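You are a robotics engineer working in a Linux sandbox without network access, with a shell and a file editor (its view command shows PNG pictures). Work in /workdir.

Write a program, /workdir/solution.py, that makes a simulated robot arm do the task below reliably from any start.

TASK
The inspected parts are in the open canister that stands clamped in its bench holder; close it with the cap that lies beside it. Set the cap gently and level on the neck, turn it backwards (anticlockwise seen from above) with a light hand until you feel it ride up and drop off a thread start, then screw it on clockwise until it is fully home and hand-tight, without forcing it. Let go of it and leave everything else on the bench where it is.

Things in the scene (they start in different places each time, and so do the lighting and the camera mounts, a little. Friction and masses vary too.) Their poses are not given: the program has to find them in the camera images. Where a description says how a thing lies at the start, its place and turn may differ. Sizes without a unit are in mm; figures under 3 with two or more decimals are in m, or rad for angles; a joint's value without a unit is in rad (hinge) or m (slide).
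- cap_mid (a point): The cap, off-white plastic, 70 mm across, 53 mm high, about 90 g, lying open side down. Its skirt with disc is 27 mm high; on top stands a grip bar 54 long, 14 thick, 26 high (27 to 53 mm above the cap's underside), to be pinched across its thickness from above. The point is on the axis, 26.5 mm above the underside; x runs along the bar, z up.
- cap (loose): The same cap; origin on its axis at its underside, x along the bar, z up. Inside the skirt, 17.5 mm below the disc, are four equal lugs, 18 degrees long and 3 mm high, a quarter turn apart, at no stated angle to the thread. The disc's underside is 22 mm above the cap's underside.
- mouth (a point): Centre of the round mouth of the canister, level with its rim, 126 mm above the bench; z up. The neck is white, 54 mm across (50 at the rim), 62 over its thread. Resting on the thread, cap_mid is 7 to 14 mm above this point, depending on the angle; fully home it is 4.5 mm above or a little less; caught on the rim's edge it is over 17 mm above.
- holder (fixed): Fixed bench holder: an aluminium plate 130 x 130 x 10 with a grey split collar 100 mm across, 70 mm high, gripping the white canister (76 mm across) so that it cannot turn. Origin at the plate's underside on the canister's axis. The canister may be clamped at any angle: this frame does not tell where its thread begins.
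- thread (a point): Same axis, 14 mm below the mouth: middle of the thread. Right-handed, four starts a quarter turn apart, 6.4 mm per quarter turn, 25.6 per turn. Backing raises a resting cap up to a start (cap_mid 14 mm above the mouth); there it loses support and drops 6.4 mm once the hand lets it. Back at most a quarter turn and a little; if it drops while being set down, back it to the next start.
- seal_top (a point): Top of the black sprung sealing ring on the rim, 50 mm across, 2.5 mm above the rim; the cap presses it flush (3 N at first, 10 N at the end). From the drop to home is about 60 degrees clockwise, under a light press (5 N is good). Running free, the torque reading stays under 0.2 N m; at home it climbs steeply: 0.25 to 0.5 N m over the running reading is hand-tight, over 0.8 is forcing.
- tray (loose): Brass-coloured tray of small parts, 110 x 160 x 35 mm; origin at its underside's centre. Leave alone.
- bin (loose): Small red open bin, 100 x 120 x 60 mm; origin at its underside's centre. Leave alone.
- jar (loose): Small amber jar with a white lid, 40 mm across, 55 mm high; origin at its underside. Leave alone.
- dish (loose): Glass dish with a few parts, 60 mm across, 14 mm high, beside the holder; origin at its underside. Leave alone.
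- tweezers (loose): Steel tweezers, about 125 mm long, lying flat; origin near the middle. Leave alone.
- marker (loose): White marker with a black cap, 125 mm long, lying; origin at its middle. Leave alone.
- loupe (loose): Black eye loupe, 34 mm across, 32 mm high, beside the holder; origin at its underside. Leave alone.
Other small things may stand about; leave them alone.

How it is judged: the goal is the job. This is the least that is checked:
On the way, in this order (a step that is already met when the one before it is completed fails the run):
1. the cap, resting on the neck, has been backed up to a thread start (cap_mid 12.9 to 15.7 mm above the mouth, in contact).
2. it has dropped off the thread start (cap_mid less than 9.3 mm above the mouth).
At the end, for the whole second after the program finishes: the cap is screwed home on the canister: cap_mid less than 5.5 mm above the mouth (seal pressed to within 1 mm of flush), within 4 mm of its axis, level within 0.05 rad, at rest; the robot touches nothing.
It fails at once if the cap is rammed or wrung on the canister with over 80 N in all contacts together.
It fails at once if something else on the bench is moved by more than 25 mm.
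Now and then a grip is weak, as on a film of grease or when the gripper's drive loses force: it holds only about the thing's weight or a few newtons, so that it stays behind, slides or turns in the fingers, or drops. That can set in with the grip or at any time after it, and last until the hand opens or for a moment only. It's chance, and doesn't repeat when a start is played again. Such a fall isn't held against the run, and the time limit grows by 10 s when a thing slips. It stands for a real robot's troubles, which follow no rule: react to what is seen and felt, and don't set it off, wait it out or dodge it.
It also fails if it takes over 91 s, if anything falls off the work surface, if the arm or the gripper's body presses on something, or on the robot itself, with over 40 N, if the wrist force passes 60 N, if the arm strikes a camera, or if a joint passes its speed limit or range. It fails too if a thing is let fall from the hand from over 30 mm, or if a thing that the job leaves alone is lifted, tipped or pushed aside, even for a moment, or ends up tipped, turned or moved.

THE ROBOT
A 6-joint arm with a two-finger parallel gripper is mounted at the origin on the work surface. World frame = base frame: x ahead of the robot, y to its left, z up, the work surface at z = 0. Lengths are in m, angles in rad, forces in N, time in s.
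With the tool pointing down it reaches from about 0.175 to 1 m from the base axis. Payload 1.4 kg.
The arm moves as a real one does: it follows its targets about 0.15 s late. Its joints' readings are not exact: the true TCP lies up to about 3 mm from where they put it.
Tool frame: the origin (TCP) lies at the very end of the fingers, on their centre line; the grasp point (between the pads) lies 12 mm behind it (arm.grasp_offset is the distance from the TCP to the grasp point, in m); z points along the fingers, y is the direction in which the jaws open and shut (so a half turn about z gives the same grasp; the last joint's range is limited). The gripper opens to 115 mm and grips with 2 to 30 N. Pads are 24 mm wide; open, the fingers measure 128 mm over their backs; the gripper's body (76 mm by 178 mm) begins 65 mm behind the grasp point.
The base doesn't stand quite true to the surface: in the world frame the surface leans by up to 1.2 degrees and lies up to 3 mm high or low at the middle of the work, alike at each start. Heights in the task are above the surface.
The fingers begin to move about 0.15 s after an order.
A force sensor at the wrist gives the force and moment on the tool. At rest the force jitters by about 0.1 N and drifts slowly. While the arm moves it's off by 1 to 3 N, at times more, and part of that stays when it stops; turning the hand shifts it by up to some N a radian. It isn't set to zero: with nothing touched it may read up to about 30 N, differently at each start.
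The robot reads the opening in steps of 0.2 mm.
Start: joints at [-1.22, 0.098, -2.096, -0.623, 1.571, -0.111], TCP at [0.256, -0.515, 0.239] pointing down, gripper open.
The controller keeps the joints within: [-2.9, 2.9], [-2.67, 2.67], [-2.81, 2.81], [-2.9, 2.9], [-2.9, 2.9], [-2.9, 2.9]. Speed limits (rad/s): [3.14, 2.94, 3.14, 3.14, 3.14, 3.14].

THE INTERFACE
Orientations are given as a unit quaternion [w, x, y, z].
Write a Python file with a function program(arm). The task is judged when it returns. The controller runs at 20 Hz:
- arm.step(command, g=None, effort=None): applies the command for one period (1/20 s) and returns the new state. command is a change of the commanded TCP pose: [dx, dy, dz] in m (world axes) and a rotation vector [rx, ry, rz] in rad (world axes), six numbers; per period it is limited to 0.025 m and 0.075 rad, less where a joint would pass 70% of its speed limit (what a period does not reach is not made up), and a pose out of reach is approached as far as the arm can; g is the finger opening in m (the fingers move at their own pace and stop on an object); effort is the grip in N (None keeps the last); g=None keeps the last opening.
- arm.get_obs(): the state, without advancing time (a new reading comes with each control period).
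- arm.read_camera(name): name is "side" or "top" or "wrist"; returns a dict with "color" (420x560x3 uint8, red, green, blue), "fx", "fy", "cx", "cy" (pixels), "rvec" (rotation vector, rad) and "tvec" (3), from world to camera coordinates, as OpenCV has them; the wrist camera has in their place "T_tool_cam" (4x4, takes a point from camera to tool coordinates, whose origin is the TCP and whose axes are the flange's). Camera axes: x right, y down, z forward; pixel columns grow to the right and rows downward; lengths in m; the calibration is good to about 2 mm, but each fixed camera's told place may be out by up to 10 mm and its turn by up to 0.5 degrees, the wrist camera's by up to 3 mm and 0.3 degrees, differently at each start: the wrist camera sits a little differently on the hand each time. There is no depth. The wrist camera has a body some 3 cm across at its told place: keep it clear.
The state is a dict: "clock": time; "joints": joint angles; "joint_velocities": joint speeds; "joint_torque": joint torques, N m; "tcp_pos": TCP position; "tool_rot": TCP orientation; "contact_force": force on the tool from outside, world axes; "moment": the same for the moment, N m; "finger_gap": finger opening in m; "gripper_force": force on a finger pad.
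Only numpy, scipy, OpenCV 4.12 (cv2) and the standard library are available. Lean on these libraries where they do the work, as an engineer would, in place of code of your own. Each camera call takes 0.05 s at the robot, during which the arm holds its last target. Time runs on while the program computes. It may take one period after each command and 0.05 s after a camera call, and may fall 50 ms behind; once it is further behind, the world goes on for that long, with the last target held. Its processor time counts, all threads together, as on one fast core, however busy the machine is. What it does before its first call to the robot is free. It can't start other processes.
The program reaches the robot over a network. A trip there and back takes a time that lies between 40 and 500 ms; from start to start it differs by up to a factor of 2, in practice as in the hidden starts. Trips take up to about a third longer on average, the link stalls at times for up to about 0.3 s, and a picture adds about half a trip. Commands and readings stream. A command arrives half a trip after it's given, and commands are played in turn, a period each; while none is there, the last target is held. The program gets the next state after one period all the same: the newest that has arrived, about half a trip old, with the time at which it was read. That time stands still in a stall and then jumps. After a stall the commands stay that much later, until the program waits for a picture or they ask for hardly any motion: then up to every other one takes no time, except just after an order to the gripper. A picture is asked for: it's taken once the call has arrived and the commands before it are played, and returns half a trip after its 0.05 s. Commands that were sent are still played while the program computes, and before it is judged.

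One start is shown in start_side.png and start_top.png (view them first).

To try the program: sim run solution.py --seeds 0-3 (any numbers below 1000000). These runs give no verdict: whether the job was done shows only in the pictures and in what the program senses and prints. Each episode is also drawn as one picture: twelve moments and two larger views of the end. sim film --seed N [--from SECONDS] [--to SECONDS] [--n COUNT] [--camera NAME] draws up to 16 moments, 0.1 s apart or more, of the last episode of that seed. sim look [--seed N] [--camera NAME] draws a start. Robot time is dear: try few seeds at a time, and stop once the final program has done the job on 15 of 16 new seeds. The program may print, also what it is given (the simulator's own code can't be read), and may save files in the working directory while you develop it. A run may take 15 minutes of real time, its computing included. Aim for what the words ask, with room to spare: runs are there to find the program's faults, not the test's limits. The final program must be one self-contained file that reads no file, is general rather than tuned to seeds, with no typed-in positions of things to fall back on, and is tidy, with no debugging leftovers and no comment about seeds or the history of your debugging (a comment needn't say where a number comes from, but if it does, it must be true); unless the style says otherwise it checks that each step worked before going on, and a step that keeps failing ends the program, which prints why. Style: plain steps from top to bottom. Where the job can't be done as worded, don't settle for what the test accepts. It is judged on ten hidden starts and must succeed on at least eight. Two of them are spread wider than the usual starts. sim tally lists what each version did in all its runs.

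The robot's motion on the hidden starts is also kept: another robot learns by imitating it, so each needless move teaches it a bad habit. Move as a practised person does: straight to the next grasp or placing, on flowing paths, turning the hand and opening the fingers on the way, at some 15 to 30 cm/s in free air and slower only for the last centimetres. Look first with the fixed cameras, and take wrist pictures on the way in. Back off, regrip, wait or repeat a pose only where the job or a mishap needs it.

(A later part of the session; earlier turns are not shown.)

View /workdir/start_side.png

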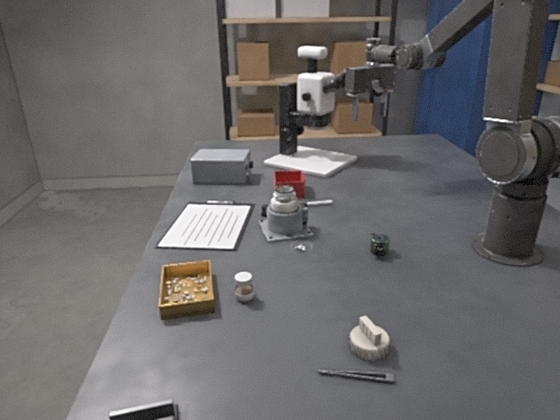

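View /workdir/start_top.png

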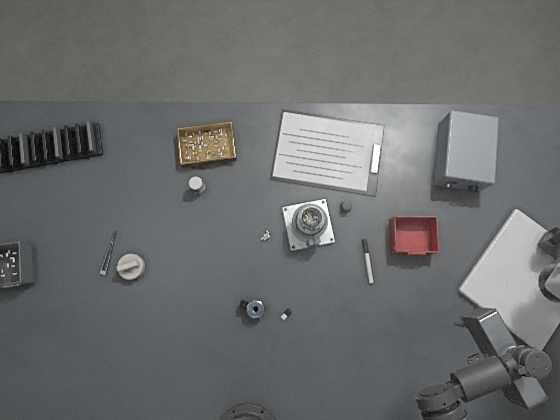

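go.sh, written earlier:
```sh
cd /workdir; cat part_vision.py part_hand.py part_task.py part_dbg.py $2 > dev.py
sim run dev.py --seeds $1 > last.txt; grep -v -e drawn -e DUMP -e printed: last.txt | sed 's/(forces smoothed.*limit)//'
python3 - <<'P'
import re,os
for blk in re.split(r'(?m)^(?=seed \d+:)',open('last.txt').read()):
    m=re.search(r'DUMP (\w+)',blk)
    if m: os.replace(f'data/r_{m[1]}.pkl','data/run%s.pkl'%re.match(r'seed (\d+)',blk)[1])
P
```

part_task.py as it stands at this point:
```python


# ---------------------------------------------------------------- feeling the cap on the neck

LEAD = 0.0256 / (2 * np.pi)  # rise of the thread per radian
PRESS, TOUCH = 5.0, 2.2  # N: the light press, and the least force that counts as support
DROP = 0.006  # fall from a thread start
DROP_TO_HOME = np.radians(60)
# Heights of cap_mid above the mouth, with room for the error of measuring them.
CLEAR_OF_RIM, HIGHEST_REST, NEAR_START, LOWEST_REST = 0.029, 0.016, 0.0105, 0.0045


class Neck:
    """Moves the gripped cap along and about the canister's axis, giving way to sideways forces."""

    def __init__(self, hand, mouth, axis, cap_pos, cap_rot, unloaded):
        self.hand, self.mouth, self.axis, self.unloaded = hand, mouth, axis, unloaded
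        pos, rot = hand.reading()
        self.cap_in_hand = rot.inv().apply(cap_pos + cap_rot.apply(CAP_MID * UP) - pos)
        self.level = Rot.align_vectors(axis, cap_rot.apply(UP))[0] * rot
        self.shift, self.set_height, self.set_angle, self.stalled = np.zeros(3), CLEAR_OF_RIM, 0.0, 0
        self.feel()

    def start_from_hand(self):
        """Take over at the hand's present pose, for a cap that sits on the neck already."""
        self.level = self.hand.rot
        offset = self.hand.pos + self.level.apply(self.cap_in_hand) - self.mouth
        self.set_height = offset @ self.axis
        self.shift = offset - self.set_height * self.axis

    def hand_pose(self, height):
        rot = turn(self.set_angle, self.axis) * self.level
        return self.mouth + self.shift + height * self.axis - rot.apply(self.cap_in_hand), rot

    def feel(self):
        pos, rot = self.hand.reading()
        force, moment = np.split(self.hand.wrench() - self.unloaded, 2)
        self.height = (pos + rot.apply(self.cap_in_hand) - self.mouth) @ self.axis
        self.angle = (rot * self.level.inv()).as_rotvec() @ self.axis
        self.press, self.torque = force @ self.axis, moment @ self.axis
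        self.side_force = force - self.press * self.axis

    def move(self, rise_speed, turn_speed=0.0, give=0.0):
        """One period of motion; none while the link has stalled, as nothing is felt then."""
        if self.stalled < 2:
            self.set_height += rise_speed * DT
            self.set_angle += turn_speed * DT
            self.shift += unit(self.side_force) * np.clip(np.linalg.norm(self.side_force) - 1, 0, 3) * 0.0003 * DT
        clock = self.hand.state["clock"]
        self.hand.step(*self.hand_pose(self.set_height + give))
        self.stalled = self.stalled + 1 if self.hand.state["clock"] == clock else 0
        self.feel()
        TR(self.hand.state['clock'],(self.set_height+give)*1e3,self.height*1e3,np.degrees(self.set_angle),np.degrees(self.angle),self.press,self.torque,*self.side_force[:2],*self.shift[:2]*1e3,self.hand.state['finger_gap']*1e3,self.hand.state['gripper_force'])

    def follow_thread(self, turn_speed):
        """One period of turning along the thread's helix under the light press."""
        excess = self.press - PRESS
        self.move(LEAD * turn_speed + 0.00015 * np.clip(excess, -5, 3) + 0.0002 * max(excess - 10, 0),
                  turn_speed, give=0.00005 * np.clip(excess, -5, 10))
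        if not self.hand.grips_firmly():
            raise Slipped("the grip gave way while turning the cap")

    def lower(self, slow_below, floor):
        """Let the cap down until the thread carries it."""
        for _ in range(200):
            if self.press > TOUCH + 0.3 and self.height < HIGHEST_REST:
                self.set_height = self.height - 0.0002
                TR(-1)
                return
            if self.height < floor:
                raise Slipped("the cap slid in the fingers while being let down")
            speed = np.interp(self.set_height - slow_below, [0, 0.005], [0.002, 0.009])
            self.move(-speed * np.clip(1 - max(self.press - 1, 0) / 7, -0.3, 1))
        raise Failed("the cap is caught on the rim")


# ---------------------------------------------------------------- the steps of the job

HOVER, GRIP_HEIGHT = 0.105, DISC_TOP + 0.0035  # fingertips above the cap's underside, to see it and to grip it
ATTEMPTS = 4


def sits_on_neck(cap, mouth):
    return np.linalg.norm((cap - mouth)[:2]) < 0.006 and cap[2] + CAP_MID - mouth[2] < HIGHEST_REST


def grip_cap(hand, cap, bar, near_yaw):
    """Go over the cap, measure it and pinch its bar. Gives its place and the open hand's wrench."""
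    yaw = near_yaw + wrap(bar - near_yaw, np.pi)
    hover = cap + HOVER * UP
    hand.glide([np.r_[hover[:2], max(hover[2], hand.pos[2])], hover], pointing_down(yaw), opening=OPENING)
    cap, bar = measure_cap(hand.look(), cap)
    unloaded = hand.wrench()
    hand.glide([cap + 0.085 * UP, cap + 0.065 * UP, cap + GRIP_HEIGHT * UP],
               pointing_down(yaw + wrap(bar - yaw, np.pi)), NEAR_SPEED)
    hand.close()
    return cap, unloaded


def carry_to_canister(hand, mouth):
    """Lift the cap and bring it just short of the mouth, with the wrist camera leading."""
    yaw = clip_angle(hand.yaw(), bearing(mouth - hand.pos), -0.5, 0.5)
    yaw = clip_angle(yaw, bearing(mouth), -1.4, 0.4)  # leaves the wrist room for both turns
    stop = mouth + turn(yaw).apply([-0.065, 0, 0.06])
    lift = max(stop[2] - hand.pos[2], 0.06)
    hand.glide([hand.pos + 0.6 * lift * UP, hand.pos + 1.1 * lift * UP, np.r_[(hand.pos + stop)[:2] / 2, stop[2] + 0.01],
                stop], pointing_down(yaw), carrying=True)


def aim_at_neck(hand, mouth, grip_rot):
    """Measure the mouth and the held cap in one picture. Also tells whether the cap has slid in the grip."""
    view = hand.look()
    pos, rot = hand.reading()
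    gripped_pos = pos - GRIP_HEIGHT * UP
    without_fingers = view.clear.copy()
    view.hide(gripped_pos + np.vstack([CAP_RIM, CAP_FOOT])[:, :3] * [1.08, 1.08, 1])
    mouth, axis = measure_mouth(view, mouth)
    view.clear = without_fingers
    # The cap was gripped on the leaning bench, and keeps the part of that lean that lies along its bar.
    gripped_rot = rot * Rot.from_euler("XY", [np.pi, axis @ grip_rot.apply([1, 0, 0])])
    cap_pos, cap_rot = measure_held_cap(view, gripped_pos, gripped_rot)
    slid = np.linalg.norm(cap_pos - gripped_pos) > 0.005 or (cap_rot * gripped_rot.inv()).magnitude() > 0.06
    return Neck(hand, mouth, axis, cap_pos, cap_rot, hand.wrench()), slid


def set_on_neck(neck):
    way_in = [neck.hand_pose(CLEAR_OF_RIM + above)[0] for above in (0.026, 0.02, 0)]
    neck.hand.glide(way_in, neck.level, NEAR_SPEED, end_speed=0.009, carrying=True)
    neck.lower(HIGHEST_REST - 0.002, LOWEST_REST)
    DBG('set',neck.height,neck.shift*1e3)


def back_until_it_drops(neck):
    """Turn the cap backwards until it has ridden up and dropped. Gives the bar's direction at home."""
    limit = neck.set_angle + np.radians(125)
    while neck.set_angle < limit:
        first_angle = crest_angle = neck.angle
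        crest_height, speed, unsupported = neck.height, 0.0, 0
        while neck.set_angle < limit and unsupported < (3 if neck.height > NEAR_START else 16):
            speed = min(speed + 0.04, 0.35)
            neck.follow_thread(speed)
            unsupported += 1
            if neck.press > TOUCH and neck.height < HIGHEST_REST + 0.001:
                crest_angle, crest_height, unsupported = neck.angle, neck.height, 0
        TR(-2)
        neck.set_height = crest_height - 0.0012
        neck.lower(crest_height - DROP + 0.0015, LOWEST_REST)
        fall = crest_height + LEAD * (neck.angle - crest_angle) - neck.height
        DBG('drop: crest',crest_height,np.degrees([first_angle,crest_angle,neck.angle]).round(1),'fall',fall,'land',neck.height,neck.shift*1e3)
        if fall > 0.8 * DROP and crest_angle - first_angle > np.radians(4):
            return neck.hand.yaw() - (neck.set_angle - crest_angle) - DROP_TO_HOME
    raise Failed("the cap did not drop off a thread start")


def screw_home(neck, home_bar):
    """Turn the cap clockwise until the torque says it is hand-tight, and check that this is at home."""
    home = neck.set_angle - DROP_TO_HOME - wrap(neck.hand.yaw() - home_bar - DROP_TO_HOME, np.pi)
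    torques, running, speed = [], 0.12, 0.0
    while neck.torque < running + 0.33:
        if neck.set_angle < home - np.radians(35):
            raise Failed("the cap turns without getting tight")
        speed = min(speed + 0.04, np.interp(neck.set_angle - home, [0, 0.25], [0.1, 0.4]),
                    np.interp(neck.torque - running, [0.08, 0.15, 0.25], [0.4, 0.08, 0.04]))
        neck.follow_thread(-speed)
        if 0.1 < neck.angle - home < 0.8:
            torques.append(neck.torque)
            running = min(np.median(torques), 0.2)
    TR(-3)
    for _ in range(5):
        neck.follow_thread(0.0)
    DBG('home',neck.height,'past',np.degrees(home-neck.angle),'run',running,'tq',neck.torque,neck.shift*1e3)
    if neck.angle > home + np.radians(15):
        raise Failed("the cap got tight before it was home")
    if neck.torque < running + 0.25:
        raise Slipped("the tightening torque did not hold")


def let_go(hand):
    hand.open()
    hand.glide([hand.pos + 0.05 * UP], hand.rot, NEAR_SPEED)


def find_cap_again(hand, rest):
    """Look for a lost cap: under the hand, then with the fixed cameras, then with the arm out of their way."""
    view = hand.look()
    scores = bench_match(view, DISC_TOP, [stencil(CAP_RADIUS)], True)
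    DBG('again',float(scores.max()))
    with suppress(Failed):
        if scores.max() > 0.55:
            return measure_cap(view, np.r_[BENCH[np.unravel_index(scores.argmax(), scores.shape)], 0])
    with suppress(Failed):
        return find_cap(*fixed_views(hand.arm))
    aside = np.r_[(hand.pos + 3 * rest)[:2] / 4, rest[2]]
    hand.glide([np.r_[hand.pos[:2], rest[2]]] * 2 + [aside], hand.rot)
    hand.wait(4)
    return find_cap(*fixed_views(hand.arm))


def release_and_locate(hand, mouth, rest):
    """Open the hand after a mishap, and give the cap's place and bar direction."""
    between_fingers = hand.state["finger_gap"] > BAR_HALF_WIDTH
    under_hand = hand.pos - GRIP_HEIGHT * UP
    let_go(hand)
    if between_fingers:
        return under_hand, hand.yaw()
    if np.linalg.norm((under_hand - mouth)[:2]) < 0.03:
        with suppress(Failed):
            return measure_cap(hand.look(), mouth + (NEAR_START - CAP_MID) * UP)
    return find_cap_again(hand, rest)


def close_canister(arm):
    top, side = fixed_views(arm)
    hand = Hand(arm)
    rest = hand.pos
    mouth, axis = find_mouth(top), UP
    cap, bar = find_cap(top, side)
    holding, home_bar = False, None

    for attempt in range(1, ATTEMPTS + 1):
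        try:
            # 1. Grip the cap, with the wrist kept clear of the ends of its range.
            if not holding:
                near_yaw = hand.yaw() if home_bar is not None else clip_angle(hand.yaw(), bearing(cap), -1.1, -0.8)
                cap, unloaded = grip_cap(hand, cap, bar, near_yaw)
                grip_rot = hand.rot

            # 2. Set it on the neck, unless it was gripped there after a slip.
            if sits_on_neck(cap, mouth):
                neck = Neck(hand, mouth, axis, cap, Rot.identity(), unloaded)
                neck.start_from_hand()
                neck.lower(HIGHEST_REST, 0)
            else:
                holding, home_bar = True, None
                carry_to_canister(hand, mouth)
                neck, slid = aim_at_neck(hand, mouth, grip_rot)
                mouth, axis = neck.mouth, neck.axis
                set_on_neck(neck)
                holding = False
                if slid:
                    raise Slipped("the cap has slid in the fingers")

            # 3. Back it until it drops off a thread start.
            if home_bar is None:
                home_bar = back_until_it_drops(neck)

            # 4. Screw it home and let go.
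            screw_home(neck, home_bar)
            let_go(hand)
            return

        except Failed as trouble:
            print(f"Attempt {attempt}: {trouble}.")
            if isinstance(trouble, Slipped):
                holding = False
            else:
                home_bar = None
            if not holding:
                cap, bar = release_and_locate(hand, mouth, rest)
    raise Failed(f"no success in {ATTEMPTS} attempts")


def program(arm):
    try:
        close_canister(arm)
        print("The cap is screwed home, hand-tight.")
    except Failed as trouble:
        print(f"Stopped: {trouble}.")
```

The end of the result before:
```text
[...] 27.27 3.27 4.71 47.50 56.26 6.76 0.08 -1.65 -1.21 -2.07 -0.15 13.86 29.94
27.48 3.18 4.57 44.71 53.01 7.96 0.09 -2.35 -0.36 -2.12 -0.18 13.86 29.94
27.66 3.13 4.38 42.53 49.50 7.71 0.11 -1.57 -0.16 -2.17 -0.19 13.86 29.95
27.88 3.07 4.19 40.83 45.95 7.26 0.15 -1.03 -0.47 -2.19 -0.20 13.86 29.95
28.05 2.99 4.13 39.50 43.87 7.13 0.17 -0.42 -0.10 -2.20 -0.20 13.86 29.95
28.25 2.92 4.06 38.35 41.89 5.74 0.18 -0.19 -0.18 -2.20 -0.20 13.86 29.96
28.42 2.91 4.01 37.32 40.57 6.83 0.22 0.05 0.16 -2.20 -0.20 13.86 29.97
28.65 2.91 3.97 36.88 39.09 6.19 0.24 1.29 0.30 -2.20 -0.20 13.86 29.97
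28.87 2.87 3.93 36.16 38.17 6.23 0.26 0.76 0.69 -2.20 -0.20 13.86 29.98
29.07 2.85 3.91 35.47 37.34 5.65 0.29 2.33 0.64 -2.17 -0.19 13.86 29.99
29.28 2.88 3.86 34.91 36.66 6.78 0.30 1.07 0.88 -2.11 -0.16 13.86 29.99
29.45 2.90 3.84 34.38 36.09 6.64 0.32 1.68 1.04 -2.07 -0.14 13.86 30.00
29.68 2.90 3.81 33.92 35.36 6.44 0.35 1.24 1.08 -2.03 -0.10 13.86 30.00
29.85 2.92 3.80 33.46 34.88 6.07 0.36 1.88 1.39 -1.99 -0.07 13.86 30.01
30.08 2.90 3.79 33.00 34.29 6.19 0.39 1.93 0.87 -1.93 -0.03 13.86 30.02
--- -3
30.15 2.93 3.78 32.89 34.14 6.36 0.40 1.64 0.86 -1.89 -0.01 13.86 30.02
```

```bash
cd /workdir; cp $(grep -o '/workdir/pics/film.*_3.png' last.txt) pics/f.png; sed -i 's/gripped_pos) > 0.005/gripped_pos) > 0.007/; s/0.029, 0.016, 0.0105, 0.0045/0.029, 0.016, 0.010, 0.0045/' part_task.py; bash go.sh 4-11 | grep -v -e mount
```

View /workdir/pics/f.png

```text
seed 4: ran (30.87 s, 0.47 s of it while the program computed)
  peaks : {'wrist_N': 6.87, 'joint_speed': 0.21}
    0.0 cap cands [1.49, 0.73, 0.58, 0.61] [ 0.0045 -0.009   0.    ]
    4.8 cap [0.6044 0.2442 0.0066] [0.6036 0.2439 0.0047 3.0755] 0.7086
    9.4 mouth [ 0.5194 -0.16    0.1247] [ 0.5194 -0.1601  0.1244  1.1472 -0.0016  0.0276] 0.9944 0.9804
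    9.4 held [ 0.0285 -0.6976 -1.3183  1.5156] 0.6818
    16.4 set 0.0088 [-0.039   0.0148  0.0003]
    22.5 drop: crest 0.0126 [-0.  68.1 77.3] fall 0.006 land 0.0072 [-0.2014 -0.5922 -0.0167]
    28.1 home 0.0014 past 6.0132 run 0.073 tq 0.4284 [-0.3385 -0.5686 -0.0162]
    The cap is screwed home, hand-tight.
seed 5: stopped at 39.82 s: joint 5 passed its speed limit (39.82 s, 0.53 s of it while the program computed)
  peaks : {'wrist_N': 59.05, 'joint_speed': 1.81}
    0.0 cap cands [1.67, 0.66, 0.82, 0.43] [-0.003  -0.0075  0.    ]
    4.7 cap [0.5874 0.1562 0.0055] [0.5877 0.1564 0.0043 1.3893] 0.7933
    8.6 mouth [ 0.6033 -0.0983  0.1258] [ 0.6033 -0.0983  0.1257  1.357   0.0053 -0.0053] 1.0 0.9416
    8.6 held [-0.2105 -0.4064 -2.4666 -0.6128] 0.6742
    15.1 set 0.01 [-0.0253 -0.0154  0.0002]
    16.0 drop: crest 0.01 [-0.   1.9  8.2] fall -0.0001 land 0.0106 [-0.3609 -0.1459  0.0027]
    19.6 drop: crest 0.013 [ 8.2 46.3 56.4] fall 0.0045 land 0.0092 [ 0.5096 -1.3198  0.0043]
    21.0 drop: crest 0.0088 [56.4 56.4 74.1] fall 0.0007 land 0.0093 [ 1.1649 -0.6536 -0.0027]
    23.8 drop: crest 0.0128 [ 74.1 119.3 119.3] fall 0.0 land 0.0128 [ 1.3795 -0.5729 -0.0043]
    Attempt 1: the cap did not drop off a thread start.
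    28.9 cap [ 0.605  -0.0974  0.1119] [ 0.6051 -0.0975  0.1112  0.605 ] 0.7947
    34.3 drop: crest 0.0122 [-0.  11.7 21.2] fall 0.0059 land 0.007 [ 1.6573  1.1477 -0.0149]
    Attempt 2: the grip gave way while turning the cap.
seed 6: ran (30.42 s, 0.44 s of it while the program computed)
  peaks : {'wrist_N': 17.23, 'joint_speed': 0.25}
    0.0 cap cands [1.51, 0.82, 0.74, 0.82] [ 0.003  -0.0075  0.    ]
    5.4 cap [0.6067 0.3328 0.0059] [0.6066 0.3329 0.0054 1.5986] 0.729
    10.3 mouth [ 0.4729 -0.0719  0.126 ] [ 0.4729 -0.0719  0.1261  1.4425  0.0023  0.0014] 1.0 0.9464
    10.3 held [-0.5757 -0.7744 -0.9412  1.3006] 0.6556
    17.1 set 0.0102 [-0.0004  0.      0.    ]
    18.1 drop: crest 0.0103 [-0.   2.1  8.5] fall -0.0001 land 0.0109 [-0.2738  0.0757  0.0008]
    22.4 drop: crest 0.013 [ 8.5 41.4 54. ] fall 0.0058 land 0.0081 [-0.1315 -0.4508 -0.0003]
    27.5 home 0.0036 past 2.0278 run 0.0412 tq 0.362 [-0.7236  0.2932  0.0021]
    The cap is screwed home, hand-tight.
seed 7: ran (33.9 s, 0.52 s of it while the program computed)
  peaks : {'wrist_N': 8.31, 'joint_speed': 0.32}
    0.0 cap cands [1.47, 0.95, 0.79, 0.85] [ 0.003  -0.0045  0.    ]
    4.2 cap [0.5904 0.0336 0.0084] [0.5905 0.0334 0.0086 0.0077] 0.5762
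    8.5 mouth [ 0.4986 -0.16    0.1249] [ 0.4986 -0.16    0.1247  1.2902  0.0009  0.0249] 1.0 0.9808
    8.5 held [-4.257   0.7756 -8.2434 -0.5719] 0.631
    15.3 set 0.0094 [0. 0. 0.]
    Attempt 1: the cap has slid in the fingers.
    17.6 cap [ 0.4987 -0.1591  0.1087] [ 0.4989 -0.1587  0.107   1.6195] 0.7303
    25.3 drop: crest 0.0122 [ 0.  62.9 73.3] fall 0.0054 land 0.0075 [-1.1738  0.5322  0.0143]
    31.1 home 0.0033 past 6.7322 run 0.0838 tq 0.4602 [-1.1494  1.5117  0.0387]
    The cap is screwed home, hand-tight.
seed 8: ran (27.34 s, 0.45 s of it while the program computed)
  peaks : {'wrist_N': 8.77, 'joint_speed': 0.23}
    0.0 cap cands [1.44, 0.92, 0.87, 0.76] [-0.0105 -0.0225  0.    ]
    5.0 cap [0.5215 0.2402 0.0048] [0.5209 0.2398 0.0034 0.4113] 0.8054
    9.6 mouth [ 0.5427 -0.1626  0.1253] [ 0.5428 -0.1626  0.125   0.2828  0.0034  0.0261] 1.0 0.9843
    9.6 held [ 0.8811 -0.4347  0.3754  0.7928] 0.7386
    15.2 set 0.0117 [-0.0073  0.0035  0.0001]
    19.0 drop: crest 0.0131 [-0.  25.3 35.2] fall 0.006 land 0.0078 [-0.2312 -0.5666 -0.014 ]
    24.5 home 0.0037 past 5.1497 run 0.1145 tq 0.5066 [-0.5335 -0.268  -0.0052]
    The cap is screwed home, hand-tight.
seed 9: ran (29.11 s, 0.46 s of it while the program computed)
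  peaks : {'wrist_N': 8.95, 'joint_speed': 0.3}
    0.0 cap cands [1.53, 0.68, 0.77, 0.52] [-0.0135  0.0015  0.    ]
    5.1 cap [0.6325 0.2831 0.0039] [0.6327 0.283  0.0042 0.4746] 0.6736
    9.9 mouth [ 0.4983 -0.1088  0.1264] [ 0.4983 -0.1088  0.1258  0.2733 -0.0005  0.0211] 0.9944 0.9582
    9.9 held [-0.5823  0.1845 -0.5743  0.2144] 0.5882
    16.2 set 0.0106 [-0.0223 -0.0101 -0.0002]
    20.4 drop: crest 0.0124 [ 0.  32.2 42.2] fall 0.006 land 0.0071 [-0.4063  0.2385  0.0048]
    26.1 home 0.0031 past 6.3431 run 0.0921 tq 0.4434 [-0.6969  0.3036  0.006 ]
    The cap is screwed home, hand-tight.
seed 10: ran (33.17 s, 0.66 s of it while the program computed)
  peaks : {'wrist_N': 8.42, 'joint_speed': 0.25}
    0.0 cap cands [1.5, 1.01, 0.85, 0.56] [-0.006  -0.0075  0.    ]
    4.8 cap [0.45   0.3149 0.0052] [0.4503 0.3146 0.0056 0.3892] 0.6918
    Attempt 1: the cap slid out of the fingers.
    9.7 again 0.7147
    9.7 cap [0.447  0.2864 0.0064] [0.4469 0.2864 0.0054 3.0385] 0.7838
    11.5 cap [0.4472 0.2846 0.0058] [0.4467 0.2841 0.0047 3.0673] 0.6447
    15.9 mouth [ 0.5182 -0.0697  0.1267] [ 0.5182 -0.0697  0.126   1.2157 -0.0031  0.0246] 1.0 0.9806
    15.9 held [-0.0627  0.0873 -0.5493 -0.3902] 0.5227
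    15.9 held wide [-0.0753 -0.0078 -0.5974 -0.9528] 0.5909
    20.4 set 0.0138 [-0.006   0.0026  0.    ]
    24.7 drop: crest 0.016 [-0.  37.7 46.2] fall 0.006 land 0.0106 [-0.251  -0.5846 -0.0152]
    30.4 home 0.0064 past 4.333 run 0.1408 tq 0.5102 [0.0088 0.1547 0.0038]
    The cap is screwed home, hand-tight.
seed 11: ran (51.46 s, 0.58 s of it while the program computed)
  peaks : {'wrist_N': 31.01, 'joint_speed': 0.35}
    0.0 cap cands [1.55, 0.88, 0.79, 0.8] [ 0.0165 -0.0195  0.    ]
    4.8 cap [0.4594 0.2304 0.0082] [0.459  0.2304 0.0071 2.0978] 0.6645
    9.4 mouth [ 0.4459 -0.1757  0.1248] [ 0.4459 -0.1757  0.1245  1.0976  0.0035  0.0248] 0.9944 0.9845
    9.4 held [-0.7051 -0.5173 -2.8737 -0.9085] 0.7717
    14.3 set 0.0135 [ 0.0035 -0.0076 -0.0002]
    15.6 drop: crest 0.0137 [ 0.   2.4 11.9] fall 0.0004 land 0.0139 [-0.2349 -0.1435 -0.0027]
    17.6 drop: crest 0.013 [11.9 12.3 19.3] fall 0.0049 land 0.0086 [ 0.0892 -0.7556 -0.019 ]
    23.4 drop: crest 0.014 [ 19.3 103.9 114.7] fall 0.0039 land 0.0109 [ 1.6652 -1.6186 -0.0459]
    24.4 drop: crest 0.0101 [114.7 115.  122.2] fall 0.0009 land 0.0097 [ 1.8823 -0.7732 -0.0257]
    24.7 drop: crest 0.009 [122.2 122.7 122.7] fall 0.0 land 0.009 [ 1.7507 -0.5548 -0.0198]
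    Attempt 1: the cap did not drop off a thread start.
    29.9 cap [ 0.4456 -0.1765  0.1088] [ 0.4463 -0.1768  0.1075  1.0694] 0.7338
    Attempt 2: the grip gave way while turning the cap.
    34.6 cap [ 0.4456 -0.1759  0.1084] [ 0.446  -0.176   0.1077  1.0794] 0.7124
    42.9 drop: crest 0.014 [ 0.  68.2 79.3] fall 0.0058 land 0.009 [-0.9302  0.3543  0.012 ]
    48.6 home 0.0048 past 5.5797 run 0.0901 tq 0.4671 [-1.2252  0.2163  0.0096]
    The cap is screwed home, hand-tight.
8 run
```

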